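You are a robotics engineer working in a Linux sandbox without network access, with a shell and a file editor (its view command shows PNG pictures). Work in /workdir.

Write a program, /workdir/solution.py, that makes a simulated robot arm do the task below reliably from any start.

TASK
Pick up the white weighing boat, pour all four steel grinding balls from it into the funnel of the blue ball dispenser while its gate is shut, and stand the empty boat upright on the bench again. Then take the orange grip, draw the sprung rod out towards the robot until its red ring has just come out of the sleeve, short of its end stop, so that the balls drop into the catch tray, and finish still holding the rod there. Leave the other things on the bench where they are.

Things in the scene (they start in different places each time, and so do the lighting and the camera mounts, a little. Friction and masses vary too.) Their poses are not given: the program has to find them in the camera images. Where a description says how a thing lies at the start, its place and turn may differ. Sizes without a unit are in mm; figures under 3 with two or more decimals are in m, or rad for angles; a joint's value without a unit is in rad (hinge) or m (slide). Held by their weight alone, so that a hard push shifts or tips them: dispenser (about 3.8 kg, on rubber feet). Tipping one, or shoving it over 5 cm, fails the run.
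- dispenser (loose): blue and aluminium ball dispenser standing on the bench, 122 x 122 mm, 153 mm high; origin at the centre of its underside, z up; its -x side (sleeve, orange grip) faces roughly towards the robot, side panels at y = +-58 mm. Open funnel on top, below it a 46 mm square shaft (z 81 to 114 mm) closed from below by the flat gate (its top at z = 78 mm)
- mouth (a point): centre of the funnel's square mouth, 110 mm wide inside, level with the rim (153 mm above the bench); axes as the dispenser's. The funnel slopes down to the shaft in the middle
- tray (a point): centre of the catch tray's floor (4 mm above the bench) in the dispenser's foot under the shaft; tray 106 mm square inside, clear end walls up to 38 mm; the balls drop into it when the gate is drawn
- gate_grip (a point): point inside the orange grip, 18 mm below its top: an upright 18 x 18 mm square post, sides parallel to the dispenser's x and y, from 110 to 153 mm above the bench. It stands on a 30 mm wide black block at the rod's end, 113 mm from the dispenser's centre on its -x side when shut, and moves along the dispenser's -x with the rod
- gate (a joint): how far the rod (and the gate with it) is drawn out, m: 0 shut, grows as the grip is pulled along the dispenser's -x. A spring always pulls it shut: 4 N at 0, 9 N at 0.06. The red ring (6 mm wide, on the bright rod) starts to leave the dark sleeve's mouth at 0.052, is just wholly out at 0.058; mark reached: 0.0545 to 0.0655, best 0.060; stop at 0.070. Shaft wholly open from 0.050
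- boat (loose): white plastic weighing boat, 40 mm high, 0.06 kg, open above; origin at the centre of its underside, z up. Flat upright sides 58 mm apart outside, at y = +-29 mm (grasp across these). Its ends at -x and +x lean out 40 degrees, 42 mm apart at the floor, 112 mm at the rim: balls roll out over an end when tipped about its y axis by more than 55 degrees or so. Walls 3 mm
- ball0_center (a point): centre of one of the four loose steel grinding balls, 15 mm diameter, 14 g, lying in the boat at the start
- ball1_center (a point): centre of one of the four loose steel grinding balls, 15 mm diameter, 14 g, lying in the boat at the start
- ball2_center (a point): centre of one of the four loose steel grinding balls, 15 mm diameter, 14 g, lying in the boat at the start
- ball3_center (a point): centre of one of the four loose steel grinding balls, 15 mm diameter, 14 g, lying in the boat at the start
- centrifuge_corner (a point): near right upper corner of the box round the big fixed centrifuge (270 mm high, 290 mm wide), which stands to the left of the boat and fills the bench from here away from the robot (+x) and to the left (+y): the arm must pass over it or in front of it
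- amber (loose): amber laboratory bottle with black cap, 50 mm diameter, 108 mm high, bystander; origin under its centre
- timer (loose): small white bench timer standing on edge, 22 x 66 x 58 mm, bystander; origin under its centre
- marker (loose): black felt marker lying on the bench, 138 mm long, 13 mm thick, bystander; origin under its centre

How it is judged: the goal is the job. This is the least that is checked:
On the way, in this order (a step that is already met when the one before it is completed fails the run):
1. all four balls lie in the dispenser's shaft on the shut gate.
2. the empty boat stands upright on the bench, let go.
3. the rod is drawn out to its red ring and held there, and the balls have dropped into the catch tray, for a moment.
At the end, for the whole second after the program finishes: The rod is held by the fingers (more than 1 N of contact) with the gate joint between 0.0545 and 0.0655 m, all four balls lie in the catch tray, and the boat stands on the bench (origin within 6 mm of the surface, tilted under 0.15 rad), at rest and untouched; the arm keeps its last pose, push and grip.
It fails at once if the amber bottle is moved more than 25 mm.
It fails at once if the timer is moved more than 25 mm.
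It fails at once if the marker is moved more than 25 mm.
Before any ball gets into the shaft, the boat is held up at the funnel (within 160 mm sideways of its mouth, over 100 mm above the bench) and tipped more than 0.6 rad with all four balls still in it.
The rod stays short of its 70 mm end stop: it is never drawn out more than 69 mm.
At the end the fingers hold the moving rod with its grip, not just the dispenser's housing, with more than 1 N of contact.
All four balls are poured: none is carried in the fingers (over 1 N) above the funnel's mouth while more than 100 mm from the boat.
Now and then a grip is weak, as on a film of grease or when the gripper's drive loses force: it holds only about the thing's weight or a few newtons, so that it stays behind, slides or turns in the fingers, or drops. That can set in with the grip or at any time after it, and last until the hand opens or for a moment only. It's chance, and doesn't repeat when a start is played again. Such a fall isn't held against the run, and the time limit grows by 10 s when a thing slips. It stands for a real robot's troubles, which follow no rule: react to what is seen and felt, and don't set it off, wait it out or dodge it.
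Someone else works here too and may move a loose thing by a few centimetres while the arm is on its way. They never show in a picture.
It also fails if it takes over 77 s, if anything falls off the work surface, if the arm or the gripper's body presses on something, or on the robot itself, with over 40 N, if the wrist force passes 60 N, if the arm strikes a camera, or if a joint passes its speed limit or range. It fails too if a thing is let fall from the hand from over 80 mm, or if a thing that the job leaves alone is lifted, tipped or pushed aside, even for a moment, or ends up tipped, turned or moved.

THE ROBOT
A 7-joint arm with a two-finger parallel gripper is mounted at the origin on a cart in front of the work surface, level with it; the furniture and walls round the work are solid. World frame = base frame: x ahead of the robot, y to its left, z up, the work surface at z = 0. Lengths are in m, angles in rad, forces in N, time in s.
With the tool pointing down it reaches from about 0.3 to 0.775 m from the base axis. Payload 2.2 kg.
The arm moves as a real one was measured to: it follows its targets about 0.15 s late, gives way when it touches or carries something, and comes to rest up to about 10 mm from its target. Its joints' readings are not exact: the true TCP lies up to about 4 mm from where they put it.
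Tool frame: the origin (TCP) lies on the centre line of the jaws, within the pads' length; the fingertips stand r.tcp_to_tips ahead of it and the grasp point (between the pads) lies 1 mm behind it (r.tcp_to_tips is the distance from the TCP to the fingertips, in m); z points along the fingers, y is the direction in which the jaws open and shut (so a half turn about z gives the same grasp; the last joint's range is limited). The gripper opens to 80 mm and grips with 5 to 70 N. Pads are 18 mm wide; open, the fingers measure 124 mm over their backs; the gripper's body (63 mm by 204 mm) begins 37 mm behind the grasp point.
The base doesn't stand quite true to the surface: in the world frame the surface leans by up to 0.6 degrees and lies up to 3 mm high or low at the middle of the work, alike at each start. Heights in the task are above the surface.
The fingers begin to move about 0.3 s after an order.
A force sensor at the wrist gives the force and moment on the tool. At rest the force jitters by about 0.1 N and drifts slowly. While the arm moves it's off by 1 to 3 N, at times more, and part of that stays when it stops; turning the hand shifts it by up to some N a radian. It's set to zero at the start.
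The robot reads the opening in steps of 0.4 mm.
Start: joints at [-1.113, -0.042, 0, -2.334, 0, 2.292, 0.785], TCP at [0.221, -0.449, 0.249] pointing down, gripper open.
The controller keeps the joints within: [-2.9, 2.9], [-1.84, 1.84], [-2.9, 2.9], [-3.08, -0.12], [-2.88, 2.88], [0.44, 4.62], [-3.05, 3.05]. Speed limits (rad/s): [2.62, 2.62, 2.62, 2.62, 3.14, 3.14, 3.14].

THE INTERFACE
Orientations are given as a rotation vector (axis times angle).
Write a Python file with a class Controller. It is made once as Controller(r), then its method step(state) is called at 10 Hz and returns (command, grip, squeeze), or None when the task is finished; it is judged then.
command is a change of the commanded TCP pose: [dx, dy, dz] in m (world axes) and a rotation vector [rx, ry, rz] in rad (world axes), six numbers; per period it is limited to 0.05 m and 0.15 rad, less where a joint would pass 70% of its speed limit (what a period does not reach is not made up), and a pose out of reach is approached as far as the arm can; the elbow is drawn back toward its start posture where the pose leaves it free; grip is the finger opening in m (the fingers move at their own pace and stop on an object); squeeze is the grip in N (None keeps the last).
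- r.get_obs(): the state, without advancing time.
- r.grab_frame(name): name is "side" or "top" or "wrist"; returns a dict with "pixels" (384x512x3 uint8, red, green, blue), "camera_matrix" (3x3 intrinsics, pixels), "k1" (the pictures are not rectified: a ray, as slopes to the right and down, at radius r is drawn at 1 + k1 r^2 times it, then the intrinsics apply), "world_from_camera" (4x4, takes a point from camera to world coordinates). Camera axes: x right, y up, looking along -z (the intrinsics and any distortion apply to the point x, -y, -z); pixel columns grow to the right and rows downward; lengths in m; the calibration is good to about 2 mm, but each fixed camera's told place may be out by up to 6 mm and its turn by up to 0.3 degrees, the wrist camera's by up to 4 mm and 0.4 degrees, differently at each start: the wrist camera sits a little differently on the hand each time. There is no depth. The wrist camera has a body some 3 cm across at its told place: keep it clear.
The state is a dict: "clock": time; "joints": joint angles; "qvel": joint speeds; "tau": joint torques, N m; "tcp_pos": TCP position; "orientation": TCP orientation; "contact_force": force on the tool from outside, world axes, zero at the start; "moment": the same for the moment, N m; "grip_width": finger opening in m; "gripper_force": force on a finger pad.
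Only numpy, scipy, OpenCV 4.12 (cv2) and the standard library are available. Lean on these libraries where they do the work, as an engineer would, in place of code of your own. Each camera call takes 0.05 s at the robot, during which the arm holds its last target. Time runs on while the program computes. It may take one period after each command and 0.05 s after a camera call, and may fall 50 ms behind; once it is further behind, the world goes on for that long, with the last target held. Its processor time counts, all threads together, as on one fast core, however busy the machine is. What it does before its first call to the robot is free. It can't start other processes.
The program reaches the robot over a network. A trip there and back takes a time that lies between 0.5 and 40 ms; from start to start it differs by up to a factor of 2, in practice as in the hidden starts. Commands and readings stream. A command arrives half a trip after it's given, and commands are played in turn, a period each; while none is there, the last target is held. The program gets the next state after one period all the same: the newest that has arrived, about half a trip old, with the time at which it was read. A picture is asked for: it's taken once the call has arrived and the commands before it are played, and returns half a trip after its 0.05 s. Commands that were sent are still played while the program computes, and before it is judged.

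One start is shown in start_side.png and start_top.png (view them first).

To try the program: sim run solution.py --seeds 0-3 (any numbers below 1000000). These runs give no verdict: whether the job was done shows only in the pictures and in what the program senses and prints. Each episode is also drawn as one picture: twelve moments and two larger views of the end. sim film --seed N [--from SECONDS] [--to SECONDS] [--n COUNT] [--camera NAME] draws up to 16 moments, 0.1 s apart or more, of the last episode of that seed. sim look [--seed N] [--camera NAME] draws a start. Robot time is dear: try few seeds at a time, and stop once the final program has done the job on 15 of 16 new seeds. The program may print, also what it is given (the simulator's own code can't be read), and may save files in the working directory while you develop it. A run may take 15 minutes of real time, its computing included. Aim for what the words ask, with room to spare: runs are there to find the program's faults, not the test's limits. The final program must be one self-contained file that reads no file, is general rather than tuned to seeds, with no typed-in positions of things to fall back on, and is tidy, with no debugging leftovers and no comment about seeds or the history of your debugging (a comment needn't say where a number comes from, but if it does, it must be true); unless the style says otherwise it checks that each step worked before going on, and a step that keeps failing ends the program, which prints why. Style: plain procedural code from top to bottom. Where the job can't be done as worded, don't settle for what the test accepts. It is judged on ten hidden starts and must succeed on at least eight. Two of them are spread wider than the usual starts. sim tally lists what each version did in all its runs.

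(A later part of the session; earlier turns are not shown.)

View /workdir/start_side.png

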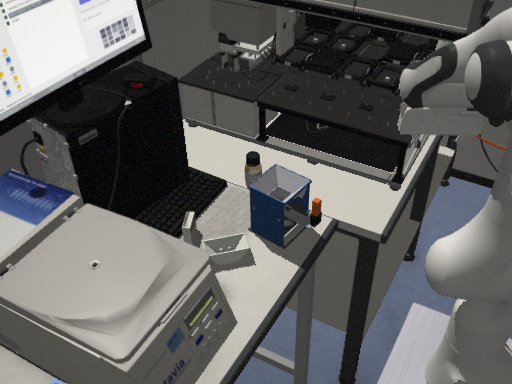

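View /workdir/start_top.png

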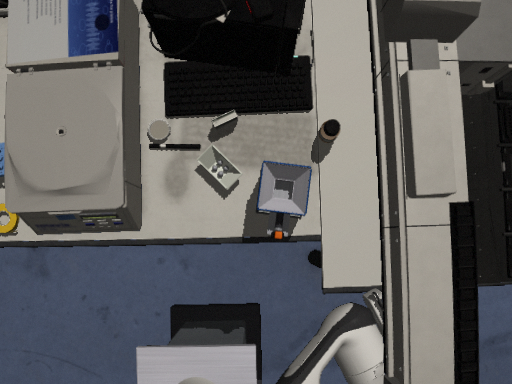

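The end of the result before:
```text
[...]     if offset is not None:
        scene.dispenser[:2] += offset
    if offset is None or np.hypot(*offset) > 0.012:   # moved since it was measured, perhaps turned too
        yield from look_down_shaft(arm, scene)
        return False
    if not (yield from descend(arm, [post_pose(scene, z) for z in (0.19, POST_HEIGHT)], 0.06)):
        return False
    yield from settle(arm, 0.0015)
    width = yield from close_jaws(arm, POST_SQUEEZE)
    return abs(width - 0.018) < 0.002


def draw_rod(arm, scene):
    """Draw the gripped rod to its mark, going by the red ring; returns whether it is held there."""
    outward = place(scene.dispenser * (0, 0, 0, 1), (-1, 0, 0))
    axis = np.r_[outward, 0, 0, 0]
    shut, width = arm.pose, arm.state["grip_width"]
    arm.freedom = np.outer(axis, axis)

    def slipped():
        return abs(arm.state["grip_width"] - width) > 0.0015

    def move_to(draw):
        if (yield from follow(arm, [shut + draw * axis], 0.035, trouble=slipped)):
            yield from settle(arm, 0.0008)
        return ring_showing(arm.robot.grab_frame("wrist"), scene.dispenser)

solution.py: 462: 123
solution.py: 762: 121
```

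```bash
cd /workdir && cat -n solution.py | sed -n 1,470p
```

```bash
cd /workdir && cat -n solution.py | sed -n 470,940p
```

```text
     1	"""Pour the four balls from the weighing boat into the dispenser, then draw its rod.
     2	
     3	The job is one generator, job(), at the end of the file: it yields a robot command per period.
     4	A thing's pose is (x, y, z, yaw). A hand pose is (x, y, z, yaw, tip, lean): pointing down, turned
     5	by yaw, tipped about the jaws' axis, and leant about the world's x axis, wrist to the right.
     6	"""
     7	from types import SimpleNamespace
     8	
     9	import cv2
    10	import numpy as np
    11	from scipy.ndimage import convolve1d
    12	from scipy.optimize import minimize
    13	from scipy.spatial.transform import Rotation
    14	
    15	WORK_AREA = (0.39, 0.81, -0.45, 0.13)   # x and y range searched for loose things
    16	BENCH_EDGE, BENCH_BACK = 0.44, 0.765    # x of the bench's front edge and of the end of its free part
    17	PERIOD = 0.1
    18	LAG = 0.29                              # from giving a command to the reading that shows it played
    19	PARKED = np.array([0.25, -0.35, 0.22, -0.95, 0, 0])   # a hand pose out of the fixed cameras' way
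    20	OPEN = 0.08
    21	
    22	BOAT_WIDTH, BOAT_HEIGHT, BOAT_LIP = 0.058, 0.040, 0.056
    23	BALL_RADIUS = 0.0075
    24	RIM_HEIGHT, GATE_HEIGHT, POST_X = 0.153, 0.078, -0.113
    25	
    26	PINCH_OPENING, PINCH_HEIGHT = 0.044, 0.031
    27	POST_OPENING, POST_HEIGHT = 0.038, 0.136
    28	BOAT_SQUEEZE, POST_SQUEEZE = 25.0, 35.0
    29	GRASP_ROOM = 0.009                      # least clearance for taking the boat where it stands
    30	FULL_TIP, MOST_HAND_TIP = np.radians(70), np.radians(80)
    31	RING_SHOWS, RING_WIDTH, DRAW = 0.052, 0.006, 0.060
    32	
    33	
    34	class GiveUp(Exception):
    35	    """The job cannot be finished; the text says why."""
    36	
    37	
    38	# ---------------------------------------------------------------- geometry
    39	
    40	def place(pose, points):
    41	    """Points given in a thing's frame, in the world; many poses give one set of points each."""
    42	    pose, points = np.asarray(pose, float), np.asarray(points, float)
    43	    if pose.ndim > 1:
    44	        pose = pose[..., None, :]
    45	    c, s = np.cos(pose[..., 3]), np.sin(pose[..., 3])
    46	    x, y, z = np.moveaxis(points, -1, 0)
    47	    return np.stack([pose[..., 0] + c * x - s * y, pose[..., 1] + s * x + c * y, pose[..., 2] + z], -1)
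    48	
    49	
    50	def grid(*axes):
    51	    """Every combination of the axes' values, one per row."""
    52	    return np.stack(np.meshgrid(*axes, indexing="ij"), -1).reshape(-1, len(axes)).astype(float)
    53	
    54	
    55	def rectangle(half_x, half_y, z, centre_x=0.0):
    56	    corners = [(centre_x + i * half_x, j * half_y, z) for i, j in ((-1, -1), (1, -1), (1, 1), (-1, 1))]
    57	    return [(corners[i - 1], corners[i]) for i in range(4)]
    58	
    59	
    60	def along(segments, step):
    61	    """Points spread along line segments, and the segments' direction at each."""
    62	    points, directions = [], []
    63	    for a, b in np.array(segments, float):
    64	        length = np.linalg.norm(b - a)
    65	        n = max(2, int(length / step))
    66	        points.append(a + np.outer((np.arange(n) + 0.5) / n, b - a))
    67	        directions.append(np.tile((b - a) / length, (n, 1)))
    68	    return np.vstack(points), np.vstack(directions)
    69	
    70	
    71	def pitched(vectors, pitch):
    72	    """Vectors turned about the y axis."""
    73	    c, s = np.cos(pitch), np.sin(pitch)
    74	    x, y, z = np.moveaxis(vectors, -1, 0)
    75	    return np.stack([c * x + s * z, y + 0 * c, c * z - s * x], -1)
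    76	
    77	
    78	def hand_rotation(pose):
    79	    yaw, tip, lean = np.moveaxis(np.asarray(pose)[..., 3:], -1, 0)
    80	    return Rotation.from_euler("XZY", np.stack([lean, yaw, -tip], -1)) * Rotation.from_rotvec([np.pi, 0, 0])
    81	
    82	
    83	def reachable_yaw(yaw, x, y):
    84	    """The yaw, give or take whole turns, nearest the middle of the last joint's range at (x, y)."""
    85	    middle = np.arctan2(y, x) + np.pi / 4
    86	    return middle + (yaw - middle + np.pi) % (2 * np.pi) - np.pi
    87	
    88	
    89	# ---------------------------------------------------------------- vision
    90	
    91	BOAT_RIM = rectangle(BOAT_LIP, 0.0275, BOAT_HEIGHT)
    92	BOAT_FLOOR = [((x, -0.025, 0.003), (x, 0.025, 0.003)) for x in (-0.0216, 0.0216)]
    93	BOAT_EDGES = ([((-0.053, y, 0.04), (0.053, y, 0.04)) for y in (-0.029, -0.026, 0.026, 0.029)]
    94	              + [((s * x, -0.028, z), (s * x, 0.028, z))
    95	                 for s in (-1, 1) for x, z in ((0.0549, 0.041), (0.0571, 0.039))] + BOAT_FLOOR)
    96	HELD_EDGES = ([((-0.01, y, 0.04), (0.053, y, 0.04)) for y in (-0.029, -0.026, 0.026, 0.029)]
    97	              + [((x, -0.029, z), (x, 0.029, z)) for x, z in ((0.0549, 0.041), (0.0571, 0.039))]
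    98	              + [((0.0216, y, 0.003), (0.053, y, 0.039)) for y in (-0.026, 0.026)]
    99	              + rectangle(0.0216, 0.026, 0.003))
   100	DISPENSER_EDGES = (rectangle(0.0573, 0.0573, RIM_HEIGHT) + rectangle(0.0594, 0.0594, RIM_HEIGHT)
   101	                   + rectangle(0.023, 0.023, 0.114) + rectangle(0.0248, 0.0248, 0.114))
   102	CELL = 0.002                            # cell size of the plan views
   103	
   104	
   105	def project(frame, points):
   106	    """Pixel coordinates of world points."""
   107	    camera, k = frame["world_from_camera"], frame["camera_matrix"]
   108	    local = (points - camera[:3, 3]) @ camera[:3, :3]
   109	    slopes = local[..., :2] * (1, -1) / np.maximum(-local[..., 2:], 1e-3)
   110	    radius2 = np.minimum((slopes ** 2).sum(-1, keepdims=True), 1.0)
   111	    return (slopes * (1 + frame["k1"] * radius2) * (k[0, 0], k[1, 1]) + k[:2, 2]).astype(np.float32)
   112	
   113	
   114	def seen_from(frame, position, yaw=0.0, rotation=Rotation.identity()):
   115	    """The same picture, with its camera given in a frame at this position, turned by a yaw or a rotation."""
   116	    to_local = np.eye(4)
   117	    to_local[:3, :3] = (Rotation.from_euler("z", yaw) * rotation).inv().as_matrix()
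   118	    to_local[:3, 3] = -to_local[:3, :3] @ position
   119	    return dict(frame, world_from_camera=to_local @ frame["world_from_camera"])
   120	
   121	
   122	def cells(area, cell=CELL):
   123	    return np.meshgrid(np.arange(area[0], area[1], cell), np.arange(area[2], area[3], cell))
   124	
   125	
   126	def around(pose, reach):
   127	    return pose[0] - reach, pose[0] + reach, pose[1] - reach, pose[1] + reach
   128	
   129	
   130	def plan_view(frame, area, z, cell=CELL):
   131	    """The picture as it falls on the level plane at height z; x runs along the rows."""
   132	    x, y = cells(area, cell)
   133	    pixels = project(frame, np.dstack([x, y, np.full_like(x, z)]))
   134	    return cv2.remap(frame["pixels"].astype(np.float32), pixels, None, cv2.INTER_LINEAR,
   135	                     borderValue=(128, 128, 128))
   136	
   137	
   138	def covers(area, pose, half_x, half_y):
   139	    """Mask of the plan view's cells within a rectangle at the pose."""
   140	    x, y = cells(area)
   141	    c, s, x, y = np.cos(pose[3]), np.sin(pose[3]), x - pose[0], y - pose[1]
   142	    return (np.abs(c * x + s * y) < half_x) & (np.abs(c * y - s * x) < half_y)
   143	
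   144	
   145	def log_grey(image):
   146	    return np.log(cv2.cvtColor(image.astype(np.float32), cv2.COLOR_RGB2GRAY) + 10)
   147	
   148	
   149	def edge_field(image, faintest, blur):
   150	    """Edge directions as (cos, sin) of twice their angle, about 1 long whatever the contrast."""
   151	    grey = cv2.GaussianBlur(log_grey(image), (0, 0), blur)
   152	    gx, gy = cv2.Sobel(grey, -1, 1, 0, scale=1 / 8), cv2.Sobel(grey, -1, 0, 1, scale=1 / 8)
   153	    norm = cv2.dilate(gx * gx + gy * gy, np.ones((3, 3))) + faintest ** 2
   154	    return cv2.GaussianBlur(cv2.merge([(gy * gy - gx * gx) / norm, -2 * gx * gy / norm]), (0, 0), 0.6)
   155	
   156	
   157	def mean_over(image, points, weights=1.0, cell=CELL):
   158	    """For each cell, the weighted mean of the image at the points set off from it."""
   159	    index = np.rint(points[:, :2] / cell).astype(int)
   160	    half = np.abs(index).max(0)
   161	    kernel = np.zeros(2 * half[::-1] + 1, np.float32)
   162	    np.add.at(kernel, tuple((index + half).T[::-1]), weights)
   163	    return cv2.filter2D(image, -1, kernel / len(points), borderType=cv2.BORDER_CONSTANT)
   164	
   165	
   166	def match_edges(field, points, angles, weights=1.0, cell=CELL):
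   167	    """For each cell, how well edges run at these angles through the points set off from it."""
   168	    return (mean_over(field[..., 0], points, weights * np.cos(2 * angles), cell)
   169	            + mean_over(field[..., 1], points, weights * np.sin(2 * angles), cell))
   170	
   171	
   172	def match_outline(field, segments, yaws):
   173	    """How well edges follow the segments, for every yaw and cell."""
   174	    points, directions = along(segments, CELL / 2)
   175	    angles = np.arctan2(directions[:, 1], directions[:, 0])
   176	    return np.array([match_edges(field, place((0, 0, 0, yaw), points), angles + yaw) for yaw in yaws])
   177	
   178	
   179	def match_stripes(image, segments, yaws):
   180	    """The image's mean along the segments, for every yaw and cell."""
   181	    points = along(segments, CELL / 2)[0]
   182	    return np.array([mean_over(image, place((0, 0, 0, yaw), points)) for yaw in yaws])
   183	
   184	
   185	def match_circle(field, radius, cell=CELL, diagonals=False):
   186	    """How well edges follow a circle; its diagonal arcs alone cannot be matched by a box's walls."""
   187	    angles = np.linspace(0, 2 * np.pi, 96, endpoint=False)
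   188	    weights = 2 * np.sin(2 * angles) ** 2 if diagonals else 1.0
   189	    return match_edges(field, radius * np.c_[np.cos(angles), np.sin(angles)], angles + np.pi / 2, weights, cell)
   190	
   191	
   192	def peak(scores, area, yaws):
   193	    k, row, column = np.unravel_index(scores.argmax(), scores.shape)
   194	    return np.array([area[0] + column * CELL, area[2] + row * CELL, 0.0, yaws[k]]), float(scores.max())
   195	
   196	
   197	def match_dispenser(frames, area, yaws, grip_weight=0.4):
   198	    """Scores for its thin blue rim and the orange top of its grip; each full view adds about 1."""
   199	    scores = 0
   200	    for frame in frames:
   201	        red, green, blue = cv2.split(plan_view(frame, area, RIM_HEIGHT))
   202	        tint = (blue - red) / (red + green + blue + 30)
   203	        rim = cv2.morphologyEx(np.clip(4 * tint, 0, 1), cv2.MORPH_TOPHAT, np.ones((15, 15)))
   204	        orange = np.clip(-tint / 0.15 - 1, 0, 1)
   205	        scores = (scores + match_stripes(rim, rectangle(0.058, 0.058, 0), yaws)
   206	                  + grip_weight * match_stripes(orange, rectangle(0.005, 0.005, 0, POST_X), yaws))
   207	    return scores
   208	
   209	
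   210	def find_dispenser(frame, area, yaws, grip_weight=0.4):
   211	    return peak(match_dispenser([frame], area, yaws, grip_weight), area, yaws)
   212	
   213	
   214	def find_boat(frame, area, yaws, dispenser):
   215	    """By its rim, the ends of its floor and the round balls on it."""
   216	    rim, floor = (edge_field(plan_view(frame, area, z), 0.008, 0.7) for z in (BOAT_HEIGHT, 0.007))
   217	    rim[covers(area, dispenser, 0.066, 0.066)] = 0
   218	    balls = cv2.blur(cv2.dilate(match_circle(floor, BALL_RADIUS), np.ones((9, 9))), (13, 13))
   219	    scores = match_outline(cv2.GaussianBlur(rim, (0, 0), 0.7), BOAT_RIM, yaws) + 0.7 * balls
   220	    return peak(scores + 0.15 * match_outline(floor, BOAT_FLOOR, yaws), area, yaws)
   221	
   222	
   223	def find_bystanders(frame, boat, dispenser):
   224	    """Poses of the timer (a short bright stripe), the marker (a black one) and the bottle (its cap)."""
   225	    yaws = np.radians(np.arange(-90, 90, 5))
   226	    free = ~(covers(WORK_AREA, boat, 0.061, 0.033) | covers(WORK_AREA, dispenser, 0.066, 0.066)
   227	             | covers(WORK_AREA, np.r_[place(dispenser, (-0.1, 0, 0)), dispenser[3]], 0.04, 0.032))
   228	    x = cells(WORK_AREA)[0]
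   229	    free &= (x > BENCH_EDGE + 0.015) & (x < BENCH_BACK)
   230	    low, middle, high = (plan_view(frame, WORK_AREA, z) for z in (0.008, 0.058, 0.108))
   231	
   232	    dark = cv2.morphologyEx(log_grey(low), cv2.MORPH_BLACKHAT, np.ones((11, 11))) * free
   233	    marker = peak(match_stripes(dark, rectangle(0.068, 0.003, 0), yaws), WORK_AREA, yaws)[0]
   234	
   235	    bright = cv2.morphologyEx(log_grey(middle), cv2.MORPH_TOPHAT, np.ones((10, 10))).clip(0, 0.4) * free
   236	    bright[covers(WORK_AREA, marker, 0.075, 0.012)] = 0
   237	    field = cv2.GaussianBlur(edge_field(middle, 0.03, 0.7), (0, 0), 0.7) * free[..., None]
   238	    field[covers(WORK_AREA, marker, 0.075, 0.012)] = 0
   239	    outline = rectangle(0.007, 0.033, 0)
   240	    timer = peak(match_stripes(bright, rectangle(0.003, 0.03, 0), yaws)
   241	                 + match_outline(field, outline + 2 * outline[1::2], yaws), WORK_AREA, yaws)[0]
   242	
   243	    grey = log_grey(high)
   244	    black = cv2.blur((grey < np.median(grey) - 0.6).astype(np.float32), (11, 11))
   245	    round_edge = match_circle(cv2.GaussianBlur(edge_field(high, 0.05, 0.7), (0, 0), 1), 0.018)
   246	    return timer, marker, peak((black * round_edge * free)[None], WORK_AREA, [0])[0]
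   247	
   248	
   249	def find_centrifuge(frame):
   250	    """The near right corner of its foot, from the edges of its right side and of its front."""
   251	    area = (BENCH_EDGE + 0.01, 0.85, 0.05, 0.40)
   252	    x, y = cells(area)
   253	    foot, top = plan_view(frame, area, 0.0), plan_view(frame, area, 0.25)
   254	    side = sum(np.median(edge_field(view, 0.02, 0.7)[:, x[0] > 0.6, 0], axis=1) for view in (foot, top))
   255	    row = side[y[:, 0] < 0.22].argmax()
   256	    brightening = np.median(np.gradient(log_grey(foot[row + 5:row + 100]), axis=1), axis=0)
   257	    return np.array([x[0, brightening[x[0] < 0.5].argmin()], y[row, 0], 0.0, 0.0])
   258	
   259	
   260	def edge_score(frame, field, points, directions):
   261	    """How well the picture's edges follow these world points and directions, from -1 to 1."""
   262	    pixels = project(frame, points)
   263	    run = project(frame, points + 0.001 * directions) - pixels
   264	    angles = 2 * np.arctan2(run[..., 1], run[..., 0])
   265	    found = cv2.remap(field, pixels.reshape(-1, pixels.shape[-2], 2), None, cv2.INTER_LINEAR).reshape(pixels.shape)
   266	    return (found[..., 0] * np.cos(angles) + found[..., 1] * np.sin(angles)).mean(-1)
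   267	
   268	
   269	def climb(score, start, steps):
   270	    """The local maximum of the score near the start, and its height."""
   271	    simplex = np.vstack([np.zeros(len(steps)), np.eye(len(steps))])
   272	    result = minimize(lambda u: -score(start + u * steps), simplex[0], method="Nelder-Mead",
   273	                      options=dict(initial_simplex=simplex, xatol=0.1, fatol=0.002, maxfev=80))
   274	    return start + result.x * steps, -result.fun
   275	
   276	
   277	def refine(frame, segments, guess):
   278	    """Fit a standing thing's edges to a close picture, height included."""
   279	    field = edge_field(frame["pixels"], 0.004, 1.0)
   280	    points, directions = along(segments, 0.004)
   281	
   282	    def score(poses):
   283	        fit = edge_score(frame, field, place(poses, points), place(poses * (0, 0, 0, 1), directions))
   284	        return fit - 0.02 * (poses[..., 2] / 0.008) ** 2
   285	
   286	    shifts = np.arange(-0.003, 0.0031, 0.001)
   287	    starts = guess + grid(shifts, shifts, [0], (-0.03, 0, 0.03))
   288	    sight = guess[:3] + (0, 0, points[:, 2].max()) - frame["world_from_camera"][:3, 3]
   289	    levels = [starts + np.r_[sight * dz / sight[2], 0] for dz in (-0.005, -0.002, 0.001, 0.004, 0.007)]
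   290	    steps = np.array([0.0007, 0.0007, 0.0015, 0.01])
   291	    return max((climb(score, level[score(level).argmax()], steps) for level in levels), key=lambda fit: fit[1])
   292	
   293	
   294	def fit_held_boat(frame, guess, reach):
   295	    """Fit the held boat's (x, y, z, pitch) within reach of the guess, in the frame of the hand pointing down.
   296	
   297	    The pitch is the boat's turn in the jaws; x, y, z lead from the TCP to its origin, along its own axes.
   298	    """
   299	    small = cv2.resize(frame["pixels"].astype(np.float32), None, fx=0.25, fy=0.25, interpolation=cv2.INTER_AREA)
   300	    matrix = frame["camera_matrix"] / 4 - [[0, 0, 0.375], [0, 0, 0.375], [0, 0, 0]]
   301	    frame, field = dict(frame, camera_matrix=matrix), edge_field(small, 0.005, 0.6)
   302	    points, directions = along(HELD_EDGES, 0.008)
   303	
   304	    def score(poses):
   305	        pitch = poses[..., None, 3]
   306	        fit = edge_score(frame, field, pitched(points + poses[..., None, :3], pitch), pitched(directions, pitch))
   307	        return fit * (1 - np.minimum(np.abs(poses[..., 3] - guess[3]), 0.1))   # a small turn and a shift look alike
   308	
   309	    steps = np.array([0.0015, 0.001, 0.002, 0.04])
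   310	    starts = guess + steps * grid(*(np.arange(-n, n + 1) for n in np.rint(reach / steps)))
   311	    return climb(score, starts[score(starts).argmax()], steps / 2)
   312	
   313	
   314	def count_balls(frame, pose, half_x, half_y, floor):
   315	    """The number of balls on a level floor, with their centres within a rectangle at the pose."""
   316	    cell, border = 0.0006, 20
   317	    x, y = half_x + border * cell, half_y + border * cell
   318	    view = plan_view(seen_from(frame, pose[:3], pose[3]), (-x, x, -y, y), floor + BALL_RADIUS, cell)
   319	    field = edge_field(view, 0.004, 0.8)
   320	    scores = np.mean([match_circle(field, share * BALL_RADIUS, cell, True) for share in (1, 0.93, 0.85, 0.75, 0.6)], 0)
   321	    scores = scores[border:-border, border:-border].copy()
   322	    for count in range(4):
   323	        _, best, _, where = cv2.minMaxLoc(scores)
   324	        if best < 0.28:
   325	            return count
   326	        cv2.circle(scores, where, int(1.6 * BALL_RADIUS / cell), 0, -1)
   327	    return 4
   328	
   329	
   330	def reddish(image):
   331	    """Mask of the reddest patch, cut at half its strength, as glare can wash the colours out."""
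   332	    red, green, _ = cv2.split(cv2.GaussianBlur(image, (0, 0), 1))
   333	    redness = (red - green) / (red + 20)
   334	    return redness > max(0.14, 0.5 * np.percentile(redness, 99.5))
   335	
   336	
   337	def post_offset(frame, dispenser):
   338	    """How far the orange grip stands from where it is expected, by its silhouette; None if it is not seen."""
   339	    area, cell = around(place(dispenser, (POST_X, 0, 0)), 0.06), 0.0005
   340	    level = dispenser[2] + POST_HEIGHT
   341	    seen = cv2.moments(reddish(plan_view(frame, area, level, cell)).astype(np.uint8))
   342	    camera = frame["world_from_camera"][:3, 3]
   343	    rays = place(dispenser, grid((POST_X - 0.009, POST_X + 0.009), (-0.009, 0.009), (0.110, RIM_HEIGHT))) - camera
   344	    corners = (camera + rays * (level - camera[2]) / rays[:, 2:])[:, :2]
   345	    expected = cv2.moments(cv2.convexHull(((corners - area[::2]) / cell).astype(np.float32)))
   346	    if not 0.6 < seen["m00"] / expected["m00"] < 1.5:
   347	        return None
   348	    return np.array([seen[m] / seen["m00"] - expected[m] / expected["m00"] for m in ("m10", "m01")]) * cell
   349	
   350	
   351	def ring_showing(frame, dispenser):
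   352	    """How much of the red ring's width is out of the sleeve."""
   353	    cell = 0.0002
   354	    view = plan_view(seen_from(frame, dispenser[:3], dispenser[3]), (-0.125, -0.08, -0.015, 0.015), 0.102, cell)
   355	    return np.sort(reddish(view).sum(1))[-25] * cell
   356	
   357	
   358	# ---------------------------------------------------------------- clearance and planning
   359	
   360	BOAT_OUTLINE = along(rectangle(0.057, 0.029, 0.005), 0.008)[0]
   361	
   362	
   363	def obstacles(scene):
   364	    """Upright boxes (pose, half x, half y, height); the last two are the overhanging rod and grip."""
   365	    def part(pose, x, y, *size):
   366	        return (*place(pose, (x, y, 0))[:2], pose[3], *size)
   367	
   368	    return [part(scene.centrifuge, 0.3, 0.145, 0.3, 0.145, 0.27), part(scene.timer, 0, 0, 0.014, 0.034, 0.058),
   369	            part(scene.marker, 0, 0, 0.07, 0.008, 0.013), part(scene.bottle, 0, 0, 0.025, 0.025, 0.108),
   370	            (BENCH_BACK + 0.11, 0, 0, 0.1, 0.5, 0.03),   # the keyboard
   371	            part(scene.dispenser, 0, 0, 0.061, 0.061, RIM_HEIGHT),
   372	            part(scene.dispenser, -0.085, 0, 0.028, 0.028, 0.112),
   373	            part(scene.dispenser, POST_X, 0, 0.011, 0.015, RIM_HEIGHT)]
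   374	
   375	
   376	def clearance(points, radii, boxes):
   377	    """The least distance of each set of spheres from the boxes; negative inside."""
   378	    px, py, pz = np.moveaxis(points, -1, 0).astype(np.float32)
   379	    least = np.inf
   380	    for x, y, yaw, half_x, half_y, height in np.array(boxes, np.float32):
   381	        c, s, dx, dy = np.cos(yaw), np.sin(yaw), px - x, py - y
   382	        gaps = np.stack([np.abs(c * dx + s * dy) - half_x, np.abs(c * dy - s * dx) - half_y, pz - height])
   383	        outside = np.sqrt((np.maximum(gaps, 0) ** 2).sum(0))
   384	        least = np.minimum(least, outside + np.minimum(gaps.max(0), 0))
   385	    return (least - radii).min(-1)
   386	
   387	
   388	def forearm_hub(poses, pointing):
   389	    """Centre of the forearm's wrist housing, which stands out to the left of the hand."""
   390	    flange = poses[:, :3] - 0.211 * pointing
   391	    outward = flange * (1, 1, 0) / np.hypot(flange[:, :1], flange[:, 1:2])
   392	    for _ in range(3):
   393	        wrist = flange - 0.088 * outward
   394	        reach, rise = np.hypot(wrist[:, :1], wrist[:, 1:2]), wrist[:, 2:] - 0.333
   395	        span = np.hypot(reach, rise)
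   396	        slope = np.arctan2(rise, reach) - np.arccos(np.minimum((span ** 2 + 0.0476) / (0.786 * span), 1)) - 0.212
   397	        forearm = np.hstack([wrist[:, :2] / reach * np.cos(slope), np.sin(slope)])
   398	        outward = forearm - pointing * (forearm * pointing).sum(1, keepdims=True)
   399	        outward /= np.linalg.norm(outward, axis=1, keepdims=True)
   400	    return flange - 0.088 * outward + 0.077 * np.cross(outward, pointing)
   401	
   402	
   403	def hand_clearance(poses, opening, scene):
   404	    """Clearance of the hand, its camera and the wrist in each pose; nil out of the last joint's range."""
   405	    half = opening / 2
   406	    fingers = [(x, s * (half + y), z) for x in (-0.01, 0.01) for s in (-1, 1)
   407	               for y, z in ((0, 0.008), (0.014, 0.008), (0.022, -0.02))]
   408	    body = np.vstack([grid((-0.0315, 0, 0.0315), np.linspace(-0.102, 0.102, 13), [-0.038]),
   409	                      grid((-0.0315, 0, 0.0315), (-0.102, 0.102), [-0.11])])
   410	    spheres = np.vstack([np.c_[fingers, np.zeros(len(fingers))], np.c_[body, np.zeros(len(body))],
   411	                         (0.078, 0.01, -0.084, 0.026), (0, 0, -0.15, 0.047), (0.06, 0, -0.135, 0.036)])
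   412	    flat = poses.reshape(-1, 6)
   413	    axes = hand_rotation(flat).as_matrix()
   414	    points = flat[:, None, :3] + spheres[:, :3] @ axes.transpose(0, 2, 1)
   415	    points = np.concatenate([points, forearm_hub(flat, axes[:, :, 2])[:, None]], 1)
   416	    room = clearance(points, np.r_[spheres[:, 3], 0.055], obstacles(scene))
   417	    last_joint = np.pi / 4 + np.arctan2(flat[:, 1], flat[:, 0]) - flat[:, 3]
   418	    return np.where(np.abs(last_joint) < 2.7, room, -0.05).reshape(poses.shape[:-1])
   419	
   420	
   421	def boat_clearance(boats, scene):
   422	    return clearance(place(boats, BOAT_OUTLINE), 0.0, obstacles(scene)[:-2])
   423	
   424	
   425	def cramp(room, wanted):
   426	    """Cost of having less room than wanted."""
   427	    return (np.maximum(wanted - room, 0) / 0.01) ** 2
   428	
   429	
   430	def hand_poses(boats, holds):
   431	    """The hand pose for each boat pose and each hold (x, y, z, yaw in the boat's frame, and lean)."""
   432	    position = place(boats, holds[:, :3])
   433	    yaw = reachable_yaw(boats[..., None, 3] + holds[:, 3], position[..., 0], position[..., 1])
   434	    return np.concatenate([position, np.stack([yaw, 0 * yaw, 0 * yaw + holds[:, 4]], -1)], -1)
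   435	
   436	
   437	def nearby_spots(scene, reach, turns):
   438	    """Poses round the boat's, no nearer the bench's edge or its back than is known to be safe."""
   439	    shifts = np.arange(-5, 6) * reach / 5
   440	    spots = scene.boat + grid(shifts, shifts, [0], turns)
   441	    x = spots[:, 0]
   442	    spots = spots[(x >= min(scene.boat[0], BENCH_EDGE + 0.045)) & (x <= max(scene.boat[0], 0.66))]
   443	    effort = np.hypot(*(spots - scene.boat)[:, :2].T) / 0.1 + 0.3 * np.abs(spots[:, 3] - scene.boat[3])
   444	    return spots, effort + 2 * cramp(boat_clearance(spots, scene), 0.018)
   445	
   446	
   447	def plan_grasp(scene, yaw_now):
   448	    """The best grasp across the boat's sides, as a hold in the boat's frame, and its clearance."""
   449	    holds = grid((0, -0.008, 0.008), [0], (0.023, 0.027, 0.031), (0, np.pi), [0])
   450	    poses = hand_poses(scene.boat, holds)
   451	    room = hand_clearance(poses, OPEN, scene)
   452	    cost = (cramp(room, 0.018) + 20 * np.abs(holds[:, 0]) + 10 * holds[:, 2]
   453	            + 0.1 * np.abs(poses[:, 3] - yaw_now) + 0.1 * np.abs(poses[:, 3]) + 10 * (room < GRASP_ROOM))
   454	    return holds[cost.argmin()], room[cost.argmin()]
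   455	
   456	
   457	def plan_set_down(scene, held):
   458	    """Where to stand the held boat, if possible where it stood: its pose and the hand's."""
   459	    spots, cost = nearby_spots(scene, 0.06, np.radians(np.arange(-30, 31, 15)))
   460	    poses = hand_poses(spots, np.array([[-held[0], 0, -held[2], 0, 0]]))[:, 0]
   461	    poses[:, 4] = held[3]
   462	    best = np.argmin(cost + 2 * cramp(hand_clearance(poses, OPEN, scene), GRASP_ROOM) + 0.4 * (spots != scene.boat).any(1))
   463	    return spots[best], poses[best]
   464	
   465	
   466	def plan_slide(scene, yaw_now):
   467	    """How to pinch one side wall and slide the boat to where there is room to grasp it.
   468	
   469	    The jaws may stand askew to the wall: the boat then swings into line as they shut.
   470	    Returns the hold, the hand pose to slide to, the boat's pose there and the least clearance.
```

```text
   470	    Returns the hold, the hand pose to slide to, the boat's pose there and the least clearance.
   471	    """
   472	    x, side, skew, flip, lean = grid((-0.022, 0, 0.022), (-1, 1), np.radians(np.arange(-45, 46, 15)),
   473	                                     (0, np.pi), (0, 0.12, 0.24, 0.34)).T
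   474	    holds = np.c_[x, side * 0.0275, np.full_like(x, PINCH_HEIGHT), skew + flip, lean]
   475	    inner_finger_fits = np.abs(x + side * np.sin(skew) * 0.036) < 0.027
   476	    leans_off_bench = (lean == 0) | (side * np.cos(scene.boat[3] + skew) < 0.15)
   477	    usable = inner_finger_fits & leans_off_bench
   478	    holds, skew = holds[usable], skew[usable]
   479	    starts = hand_poses(scene.boat, holds)
   480	
   481	    def boats_under(positions, yaws, holds):
   482	        """Boat poses that put the pinched point of the wall at these positions."""
   483	        c, s, x, y = np.cos(yaws), np.sin(yaws), holds[..., 0], holds[..., 1]
   484	        return np.stack([positions[..., 0] - c * x + s * y, positions[..., 1] - s * x - c * y, 0 * c, yaws], -1)
   485	
   486	    swing = boats_under(starts[:, None], scene.boat[3] + np.outer(skew, (0.33, 0.67, 1)), holds[:, None])
   487	    wanted = min(0.012, boat_clearance(scene.boat, scene))
   488	    start_cost = (cramp(hand_clearance(starts, PINCH_OPENING, scene), 0.022)
   489	                  + 2 * cramp(boat_clearance(swing, scene).min(1), wanted)
   490	                  + 0.6 * skew ** 2 + 2 * holds[:, 4] + 0.1 * np.abs(starts[:, 3] - yaw_now))
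   491	
   492	    spots, spot_cost = nearby_spots(scene, 0.1, np.radians(np.arange(-75, 76, 15)))
   493	    grasps = hand_poses(spots, grid([0], [0], [0.031], (0, np.pi), [0]))
   494	    room = hand_clearance(grasps, OPEN, scene).max(1)
   495	    spot_cost += cramp(room, 0.022) + 3 * cramp(room, GRASP_ROOM + 0.008)
   496	
   497	    i, j = grid(np.argsort(start_cost)[:12], np.argsort(spot_cost)[:60]).astype(int).T
   498	    turn = spots[j, 3] - scene.boat[3] - skew[i]
   499	    ends = starts[i].copy()
   500	    ends[:, :3] = place(spots[j], holds[i, None, :3])[:, 0]
   501	    ends[:, 3] += turn
   502	    share = np.linspace(0, 1, 7)
   503	    paths = starts[i, None] + share[:, None] * (ends - starts[i])[:, None]
   504	    boats = boats_under(paths, (scene.boat[3] + skew[i])[:, None] + np.outer(turn, share), holds[i, None])
   505	    hand_room = hand_clearance(paths, PINCH_OPENING, scene).min(1)
   506	    boat_room = np.minimum(boat_clearance(boats, scene).min(1), boat_clearance(swing, scene).min(1)[i])
   507	    near_edge = min(scene.boat[0], BENCH_EDGE + 0.045) - boats[..., 0].min(1)
   508	    best = np.argmin(start_cost[i] + spot_cost[j] + cramp(hand_room, 0.018) + 2 * cramp(boat_room, wanted)
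   509	                     + cramp(-near_edge, -0.003) + 0.2 * np.abs(turn))
   510	    return holds[i[best]], ends[best], spots[j[best]], min(hand_room[best], boat_room[best])
   511	
   512	
   513	# ---------------------------------------------------------------- motion
   514	
   515	FREE, FIXED = np.eye(6), np.zeros((6, 6))   # the directions, of shift and of turn, in which the hand may be trimmed
   516	
   517	
   518	def at_height(pose, z):
   519	    return np.r_[pose[:2], z, pose[3:]]
   520	
   521	
   522	def hovering(pose):
   523	    """The pose at crossing height: over the centrifuge on the left, under the liquid handler's hood on the right."""
   524	    return at_height(pose, np.interp(pose[1], (-0.3, -0.05), (0.215, 0.25)))
   525	
   526	
   527	def command(arm, pose):
   528	    """The robot command for this pose, with a slowly growing trim against the arm's own error."""
   529	    arm.state = arm.robot.get_obs()
   530	    now = arm.state["clock"]
   531	    if now - arm.history[-1][0] > 1.2 * PERIOD:
   532	        arm.history.append(np.r_[now - PERIOD, arm.pose])
   533	    arm.history = arm.history[-12:] + [np.r_[now, pose]]
   534	    step, arm.pose = pose - arm.pose, pose
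   535	
   536	    times, *columns = np.array(arm.history).T
   537	    before, due, after = np.array([np.interp(now - LAG + np.array([-0.15, 0, 0.15]), times, c) for c in columns]).T
   538	    actual = Rotation.from_rotvec(arm.state["orientation"])
   539	    errors = due[:3] - arm.state["tcp_pos"], (hand_rotation(due) * actual.inv()).as_rotvec()
   540	    motions = after[:3] - before[:3], (hand_rotation(after) * hand_rotation(before).inv()).as_rotvec()
   541	    growth = []
   542	    for error, motion, unit in zip(errors, motions, (0.001, 0.005)):
   543	        error = error - motion * (motion @ error) / (motion @ motion + (3 * unit) ** 2)   # mere lag is no error
   544	        growth.extend(0.25 * np.sign(error) * np.clip(np.abs(error) - 0.4 * unit, 0, 5 * unit))
   545	    most = np.repeat((0.025, 0.08), 3)
   546	    arm.trim = np.clip(arm.trim + arm.freedom @ growth, -most, most)
   547	
   548	    # The hand strays outward while it rises and inward while it sinks: steer against that.
   549	    arm.rising = np.clip(arm.rising * np.exp(-np.hypot(*step[:2]) / 0.04) + step[2] / 0.02, -1, 1)
   550	    steer = -0.007 * arm.rising * np.r_[pose[:2], 0] / np.hypot(*pose[:2])
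   551	
   552	    shift = pose[:3] + arm.trim[:3] + steer - arm.sent_position
   553	    turn = (Rotation.from_rotvec(arm.trim[3:]) * hand_rotation(pose) * arm.sent_rotation.inv()).as_rotvec()
   554	    shift, turn = (part * limit / max(np.linalg.norm(part), limit) for part, limit in ((shift, 0.049), (turn, 0.148)))
   555	    arm.sent_position = arm.sent_position + shift
   556	    arm.sent_rotation = Rotation.from_rotvec(turn) * arm.sent_rotation
   557	    return np.r_[shift, turn], arm.opening, arm.squeeze
   558	
   559	
   560	def follow(arm, waypoints, speed=0.3, turn_rate=1.3, trouble=None):
   561	    """Move smoothly through the waypoints. Stops and returns False as soon as trouble() says so."""
   562	    path = np.vstack([arm.pose, *waypoints])
   563	    legs = np.diff(path, axis=0)
   564	    durations = np.max([np.linalg.norm(legs[:, :3], axis=1) / speed, np.abs(legs[:, 2]) / 0.2,
   565	                        np.linalg.norm(legs[:, 3:], axis=1) / turn_rate], axis=0)
   566	    times = np.r_[0, np.cumsum(durations + 1e-6)]
   567	    ticks = np.arange(-PERIOD, times[-1] + 3 * PERIOD, PERIOD)
   568	    poses = np.stack([np.interp(ticks, times, column) for column in path.T], -1)
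   569	    for pose in convolve1d(poses, np.array([2, 3, 3, 3, 2]) / 13, axis=0, mode="nearest"):
   570	        yield command(arm, pose)
   571	        if trouble is not None and trouble():
   572	            return False
   573	    return True
   574	
   575	
   576	def wait(arm, seconds):
   577	    for _ in range(round(seconds / PERIOD)):
   578	        yield command(arm, arm.pose)
   579	
   580	
   581	def settle(arm, tolerance):
   582	    """Hold the pose until the hand has come within the tolerance of it, for a second and a half at most."""
   583	    for _ in range(15):
   584	        yield command(arm, arm.pose)
   585	        if np.linalg.norm(arm.freedom[:3, :3] @ (arm.state["tcp_pos"] - arm.pose[:3])) < tolerance:
   586	            return
   587	
   588	
   589	def travel(arm, goal, speed=0.3, trouble=None):
   590	    """Go to the goal by way of crossing height, unless it is straight above or below."""
   591	    aside = np.hypot(*(goal - arm.pose)[:2]) > 0.012 or np.abs(goal - arm.pose)[3:].max() > 0.1
   592	    waypoints = [hovering(arm.pose), hovering(goal), goal] if aside else [goal]
   593	    return (yield from follow(arm, waypoints, speed, trouble=trouble))
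   594	
   595	
   596	def descend(arm, waypoints, speed):
   597	    """Move down through the waypoints; stops and returns False if the hand runs into something."""
   598	    rest = arm.state["contact_force"][2]
   599	    if (yield from follow(arm, waypoints, speed, trouble=lambda: arm.state["contact_force"][2] > rest + 9)):
   600	        return True
   601	    yield command(arm, at_height(arm.pose, arm.state["tcp_pos"][2]))
   602	    return False
   603	
   604	
   605	def close_jaws(arm, squeeze):
   606	    """Shut the jaws until they stop; returns their opening."""
   607	    arm.opening, arm.squeeze, arm.freedom = 0.0, squeeze, FIXED
   608	    yield from wait(arm, 0.5)
   609	    for _ in range(15):
   610	        width = arm.state["grip_width"]
   611	        yield command(arm, arm.pose)
   612	        if abs(arm.state["grip_width"] - width) < 0.0005:
   613	            break
   614	    arm.freedom = FREE
   615	    return arm.state["grip_width"]
   616	
   617	
   618	def open_jaws(arm, opening):
   619	    arm.opening, arm.freedom = opening, FIXED
   620	    for _ in range(15):
   621	        yield command(arm, arm.pose)
   622	        if abs(arm.state["grip_width"] - opening) < 0.004:
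   623	            break
   624	    arm.freedom = FREE
   625	
   626	
   627	# ---------------------------------------------------------------- keeping track of the scene
   628	
   629	def survey(arm):
   630	    """Find everything with the fixed cameras; the arm must be out of their way."""
   631	    top, side = arm.robot.grab_frame("top"), arm.robot.grab_frame("side")
   632	    dispenser, dispenser_score = find_dispenser(top, WORK_AREA, np.radians(np.arange(-60, 61, 3)))
   633	    boat, boat_score = find_boat(top, WORK_AREA, np.radians(np.arange(-90, 90, 5)), dispenser)
   634	    if dispenser_score < 0.35 or boat_score < 0.4:
   635	        raise GiveUp("the top camera does not show both the dispenser and an upright boat")
   636	    timer, marker, bottle = find_bystanders(top, boat, dispenser)
   637	    from_side = find_dispenser(side, around(dispenser, 0.15), dispenser[3:])[0]
   638	    return SimpleNamespace(boat=boat, dispenser=dispenser, timer=timer, marker=marker, bottle=bottle,
   639	                           centrifuge=find_centrifuge(top), aligned=False,
   640	                           camera_error={"top": np.zeros(3), "side": (from_side - dispenser)[:3].clip(-0.02, 0.02)})
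   641	
   642	
   643	def survey_again(arm, scene):
   644	    yield from travel(arm, PARKED)
   645	    vars(scene).update(vars(survey(arm)))
   646	
   647	
   648	def dispenser_moved(arm, scene):
   649	    """Check the dispenser with both fixed cameras, and note where it is if it has been moved."""
   650	    frames = [seen_from(arm.robot.grab_frame(name), error) for name, error in scene.camera_error.items()]
   651	    area, yaws = around(scene.dispenser, 0.17), scene.dispenser[3] + np.linspace(-0.3, 0.3, 13)
   652	    scores = match_dispenser(frames, area, yaws)
   653	    pose, score = peak(scores, area, yaws)
   654	    unmoved = scores[5:8, covers(area, scene.dispenser, 0.005, 0.005)].max()
   655	    if score < max(0.35, 1.25 * unmoved):
   656	        return False
   657	    scene.dispenser = pose
   658	    return True
   659	
   660	
   661	def look_at_boat(arm, scene):
   662	    """Measure the standing boat with the wrist camera; returns the picture, or None if it shows no such boat."""
   663	    frame = arm.robot.grab_frame("wrist")
   664	    yaws = scene.boat[3] + np.radians(np.arange(-88, 89, 4))
   665	    pose, score = refine(frame, BOAT_EDGES, find_boat(frame, around(scene.boat, 0.125), yaws, scene.dispenser)[0])
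   666	    if score < 0.38:
   667	        return None
   668	    change = (pose - scene.boat) * (1, 1, 0, 0)
   669	    if not scene.aligned and np.linalg.norm(change) < 0.016:   # too little for a move: the top camera's error
   670	        for name in ("dispenser", "timer", "marker", "bottle", "centrifuge"):
   671	            setattr(scene, name, getattr(scene, name) + change)
   672	        scene.camera_error = {name: error - change[:3] for name, error in scene.camera_error.items()}
   673	    scene.aligned, scene.boat = True, np.r_[pose[:2], np.clip(pose[2], -0.007, 0.007), pose[3]]
   674	    return frame
   675	
   676	
   677	def look_at_dispenser(arm, scene):
   678	    """Measure the dispenser with the wrist camera; returns the picture, or None if it is not made out."""
   679	    frame = arm.robot.grab_frame("wrist")
   680	    yaws = scene.dispenser[3] + np.linspace(-0.3, 0.3, 21)
   681	    pose, score = refine(frame, DISPENSER_EDGES, find_dispenser(frame, around(scene.dispenser, 0.13), yaws, 0)[0])
   682	    if score < 0.25:
   683	        return None
   684	    scene.dispenser = pose
   685	    return frame
   686	
   687	
   688	def hand_view(arm):
   689	    """A wrist picture, its camera given in the frame of the hand."""
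   690	    return dict(arm.robot.grab_frame("wrist"), world_from_camera=arm.hand_from_camera)
   691	
   692	
   693	def boat_slipped(arm, grip):
   694	    """Whether the boat has moved in the jaws; looks every third period and keeps the grip's record up to date."""
   695	    if arm.state["grip_width"] < BOAT_WIDTH - 0.008:
   696	        grip.lost = True
   697	        return True
   698	    grip.periods += 1
   699	    if grip.periods % 3:
   700	        return False
   701	    frame = hand_view(arm)
   702	    for reach, enough in (((0, 0, 0, 0), 0.8), ((0.006, 0, 0.006, 0.16), 0.65), ((0.018, 0, 0.018, 0.6), 0)):
   703	        held, score = fit_held_boat(frame, grip.held, reach)
   704	        if score > enough * grip.score:
   705	            break
   706	    lips = [pitched(pose[:3] + (BOAT_LIP, 0, BOAT_HEIGHT), pose[3]) for pose in (held, grip.held)]
   707	    slip = np.linalg.norm(lips[0] - lips[1])
   708	    if score < 0.5 * grip.score or slip < 0.002:
   709	        return False
   710	    print(f"The boat has slipped {1000 * slip:.0f} mm in the jaws.")
   711	    grip.held, grip.slip, arm.squeeze = held, grip.slip + slip, 60.0
   712	    return True
   713	
   714	
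   715	# ---------------------------------------------------------------- the steps of the job
   716	
   717	def plan_pick(scene, yaw_now):
   718	    """The hold to take, the jaws' opening for it, and the slide to make if there is no room for a grasp."""
   719	    hold, room = plan_grasp(scene, yaw_now)
   720	    if room >= GRASP_ROOM:
   721	        return hold, OPEN, None
   722	    hold, end, spot, room = plan_slide(scene, yaw_now)
   723	    if room < -0.005:
   724	        raise GiveUp("there is no room to take hold of the boat")
   725	    return hold, PINCH_OPENING, (end, spot)
   726	
   727	
   728	def grasp_boat(arm, scene):
   729	    """Grip the boat across its sides, after sliding it into the open if need be; returns the grip's record."""
   730	    for _ in range(6):
   731	        hold = plan_pick(scene, arm.pose[3])[0]
   732	        yield from travel(arm, hovering(hand_poses(scene.boat, hold[None])[0]))
   733	        yield from settle(arm, 0.01)
   734	        if look_at_boat(arm, scene) is None:
   735	            yield from survey_again(arm, scene)
   736	            continue
   737	        dispenser_moved(arm, scene)
   738	        hold, arm.opening, slide = plan_pick(scene, arm.pose[3])
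   739	        planned_for = scene.boat
   740	
   741	        yield from travel(arm, at_height(hand_poses(scene.boat, hold[None])[0], 0.14))
   742	        yield from settle(arm, 0.008)
   743	        seen = look_at_boat(arm, scene)
   744	        if dispenser_moved(arm, scene) or seen is None or np.hypot(*(scene.boat - planned_for)[:2]) > 0.009:
   745	            continue
   746	        pose = hand_poses(scene.boat, hold[None])[0]
   747	        if not (yield from descend(arm, [at_height(pose, 0.12), pose], 0.11)):
   748	            print("The hand met something on its way down to the boat.")
   749	            continue
   750	        yield from settle(arm, 0.003)
   751	
   752	        opening = arm.opening
   753	        width = yield from close_jaws(arm, BOAT_SQUEEZE)
   754	        if slide is None and abs(width - BOAT_WIDTH) < 0.003:
   755	            expected = np.array([-hold[0] * np.cos(hold[3]), 0, -hold[2], 0])
   756	            held, score = fit_held_boat(hand_view(arm), expected, (0.006, 0.006, 0.006, 0))
   757	            scene.boat = np.r_[place(pose[:4], held[:3] * (1, 0, 1)), pose[3]]
   758	            return SimpleNamespace(held=held, score=score, periods=0, slip=0.0, lost=False)
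   759	        if slide is not None and 0.001 < width < 0.01:
   760	            end, scene.boat = slide
   761	            raised = pose[2] + 0.004
   762	            yield from follow(arm, [at_height(pose, raised), at_height(end, raised), at_height(end, pose[2])], 0.08, 0.7)
   763	            yield from settle(arm, 0.003)
   764	            opening = 0.024
   765	        yield from open_jaws(arm, opening)
   766	    raise GiveUp("the boat could not be grasped")
   767	
   768	
   769	def pouring_pose(scene, held, tip):
   770	    """The hand pose that tips the boat by this angle with its lip over the shaft, just clear of the rim."""
   771	    yaw = np.arctan2(scene.dispenser[1], scene.dispenser[0])
   772	    tip = min(tip, MOST_HAND_TIP - held[3])
   773	    lip = Rotation.from_euler("ZY", [yaw, -tip]).apply(held[:3] * (1, 0, 1) + (-BOAT_LIP, 0, BOAT_HEIGHT))
   774	    keel = max(0.0, BOAT_HEIGHT * np.cos(tip) - 0.035 * np.sin(tip))   # how far the floor hangs below the lip
   775	    gap = np.interp(tip, (0, 0.75), (0.035, 0.014))
   776	    position = place(np.r_[scene.dispenser[:3], yaw], (0.012, 0, RIM_HEIGHT + gap + keel)) - lip
   777	    return np.r_[position, yaw, tip + held[3], 0]
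   778	
   779	
   780	def tip_boat(arm, scene, grip, goal, turn_rate):
   781	    """Tip the boat over the funnel to the goal angle, allowing for any slip in the jaws on the way."""
   782	    for _ in range(6):
   783	        tips = np.linspace(arm.pose[4] - grip.held[3], goal, 5)[1:]
   784	        poses = [pouring_pose(scene, grip.held, tip) for tip in tips]
   785	        if (yield from follow(arm, poses, 0.15, turn_rate, lambda: boat_slipped(arm, grip))) or grip.lost:
   786	            return
   787	
   788	
   789	def pour(arm, scene, grip):
   790	    """Carry the boat to the funnel and tip it out; returns False if the grip was too unsound to go on."""
   791	    def unsound():
   792	        low = arm.state["tcp_pos"][2] < 0.1
   793	        boat_slipped(arm, grip)
   794	        weak = arm.state["gripper_force"] < 0.6 * BOAT_SQUEEZE
   795	        return grip.lost or grip.slip > 0.005 or (low and (weak or grip.slip > 0))
   796	
   797	    if not (yield from travel(arm, pouring_pose(scene, grip.held, 0), 0.28, unsound)):
   798	        print("The grip on the boat is unsound; putting it down.")
   799	        return False
   800	    for start, goal, turn_rate in ((0.0, 0.7, 0.8), (0.7, FULL_TIP, 0.3)):
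   801	        if dispenser_moved(arm, scene):
   802	            yield from follow(arm, [pouring_pose(scene, grip.held, start)], 0.1)
   803	        yield from tip_boat(arm, scene, grip, goal, turn_rate)
   804	        if grip.lost:
   805	            return False
   806	    yield from wait(arm, 0.6)
   807	    yield from tip_boat(arm, scene, grip, 0.0, 1.1)
   808	    return True
   809	
   810	
   811	def set_down(arm, scene, grip):
   812	    """Stand the boat on the bench, let go and draw back to where the wrist camera can see it."""
   813	    for _ in range(8):
   814	        spot, pose = plan_set_down(scene, grip.held)
   815	        above = at_height(pose, min(pose[2] + 0.03, max(pose[2], arm.pose[2])))
   816	        if grip.lost or (yield from travel(arm, above, trouble=lambda: boat_slipped(arm, grip))):
   817	            break
   818	    else:
   819	        yield from travel(arm, above)
   820	    if grip.lost:
   821	        print("The boat is out of the jaws.")
   822	    else:
   823	        scene.boat = spot
   824	        if (yield from descend(arm, [pose], 0.06)):
   825	            yield from settle(arm, 0.002)
   826	    yield from open_jaws(arm, OPEN)
   827	    yield from follow(arm, [at_height(arm.pose, max(arm.pose[2], 0.16))])
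   828	
   829	
   830	def balls_in_standing_boat(arm, scene):
   831	    """Check that the boat stands upright on the bench, and count the balls in it."""
   832	    frame = look_at_boat(arm, scene)
   833	    if frame is None:
   834	        yield from survey_again(arm, scene)
   835	        yield from travel(arm, hovering(np.r_[scene.boat[:3], 0, 0, 0]))
   836	        yield from settle(arm, 0.01)
   837	        frame = look_at_boat(arm, scene)
   838	    if frame is None:
   839	        raise GiveUp("the boat is not standing upright on the bench")
   840	    return count_balls(frame, scene.boat, 0.021, 0.021, 0.003)
   841	
   842	
   843	def look_down_shaft(arm, scene, x=0.0, y=0.0):
   844	    """Bring the wrist camera over the funnel, measure the dispenser and count the balls on its gate."""
   845	    view = np.r_[place(scene.dispenser, (x - 0.055, y + 0.01, 0.225)), scene.dispenser[3], 0.28, 0]
   846	    yield from follow(arm, [hovering(arm.pose), view])
   847	    yield from settle(arm, 0.008)
   848	    frame = look_at_dispenser(arm, scene)
   849	    return 0 if frame is None else count_balls(frame, scene.dispenser, 0.018, 0.018, GATE_HEIGHT)
   850	
   851	
   852	def shaft_is_full(arm, scene):
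   853	    """Whether all four balls are seen on the gate; shadows can hide one, so other viewpoints are tried too."""
   854	    for x, y in ((0, 0), (0.015, 0.015), (-0.015, -0.015), (0.015, -0.015)):
   855	        if (yield from look_down_shaft(arm, scene, x, y)) == 4:
   856	            return True
   857	    return False
   858	
   859	
   860	def post_pose(scene, z):
   861	    """The hand pose at the grip with the jaws along the rod, so that a pad bears on it.
   862	
   863	    It lies a little outward: the jaws then shut against the spring, not against the rod's inner stop.
   864	    """
   865	    return np.r_[place(scene.dispenser, (POST_X - 0.003, 0, z)), scene.dispenser[3] + np.pi / 2, 0, 0]
   866	
   867	
   868	def grasp_post(arm, scene):
   869	    """Take the orange grip; returns whether it is in the jaws."""
   870	    arm.opening = POST_OPENING
   871	    yield from follow(arm, [at_height(arm.pose, max(arm.pose[2], 0.2)), post_pose(scene, 0.2)], 0.2)
   872	    yield from settle(arm, 0.003)
   873	    offset = post_offset(arm.robot.grab_frame("wrist"), scene.dispenser)
   874	    if offset is not None:
   875	        scene.dispenser[:2] += offset
   876	    if offset is None or np.hypot(*offset) > 0.012:   # moved since it was measured, perhaps turned too
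   877	        yield from look_down_shaft(arm, scene)
   878	        return False
   879	    if not (yield from descend(arm, [post_pose(scene, z) for z in (0.19, POST_HEIGHT)], 0.06)):
   880	        return False
   881	    yield from settle(arm, 0.0015)
   882	    width = yield from close_jaws(arm, POST_SQUEEZE)
   883	    return abs(width - 0.018) < 0.002
   884	
   885	
   886	def draw_rod(arm, scene):
   887	    """Draw the gripped rod to its mark, going by the red ring; returns whether it is held there."""
   888	    outward = place(scene.dispenser * (0, 0, 0, 1), (-1, 0, 0))
   889	    axis = np.r_[outward, 0, 0, 0]
   890	    shut, width = arm.pose, arm.state["grip_width"]
   891	    arm.freedom = np.outer(axis, axis)
   892	
   893	    def slipped():
   894	        return abs(arm.state["grip_width"] - width) > 0.0015
   895	
   896	    def move_to(draw):
   897	        if (yield from follow(arm, [shut + draw * axis], 0.035, trouble=slipped)):
   898	            yield from settle(arm, 0.0008)
   899	        return ring_showing(arm.robot.grab_frame("wrist"), scene.dispenser)
   900	
   901	    draw = RING_SHOWS + 0.002
   902	    for _ in range(5):   # with the ring partly out, the rod's place is known
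   903	        ring = yield from move_to(draw)
   904	        if slipped():
   905	            break
   906	        if 0.0017 < ring < RING_WIDTH - 0.0007:
   907	            ring = yield from move_to((arm.state["tcp_pos"] - shut[:3]) @ outward + DRAW + 0.001 - RING_SHOWS - ring)
   908	            yield from wait(arm, 0.6)
   909	            if ring > RING_WIDTH - 0.0007 and not slipped():
   910	                return True
   911	            break
   912	        draw += 0.003 if ring < RING_WIDTH / 2 else -0.003
   913	    yield from follow(arm, [shut + 0.004 * axis], 0.06)
   914	    return False
   915	
   916	
   917	def job(arm):
   918	    scene = survey(arm)
   919	    yield from follow(arm, [PARKED])
   920	
   921	    for _ in range(4):
   922	        grip = yield from grasp_boat(arm, scene)
   923	        tipped = yield from pour(arm, scene, grip)
   924	        yield from set_down(arm, scene, grip)
   925	        empty = (yield from balls_in_standing_boat(arm, scene)) == 0
   926	        if (tipped or empty) and (yield from shaft_is_full(arm, scene)):
   927	            break
   928	        if empty:
   929	            raise GiveUp("the boat is empty, but fewer than four balls are to be seen in the shaft")
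   930	    else:
   931	        raise GiveUp("the balls could not be poured out of the boat")
   932	
   933	    for _ in range(4):
   934	        if (yield from grasp_post(arm, scene)) and (yield from draw_rod(arm, scene)):
   935	            print("Done: the rod is held at its mark.")
   936	            return
   937	        print("The rod was not brought to its mark; letting go of it.")
   938	        yield from open_jaws(arm, POST_OPENING)
   939	    raise GiveUp("the rod could not be drawn to its mark")
   940
```

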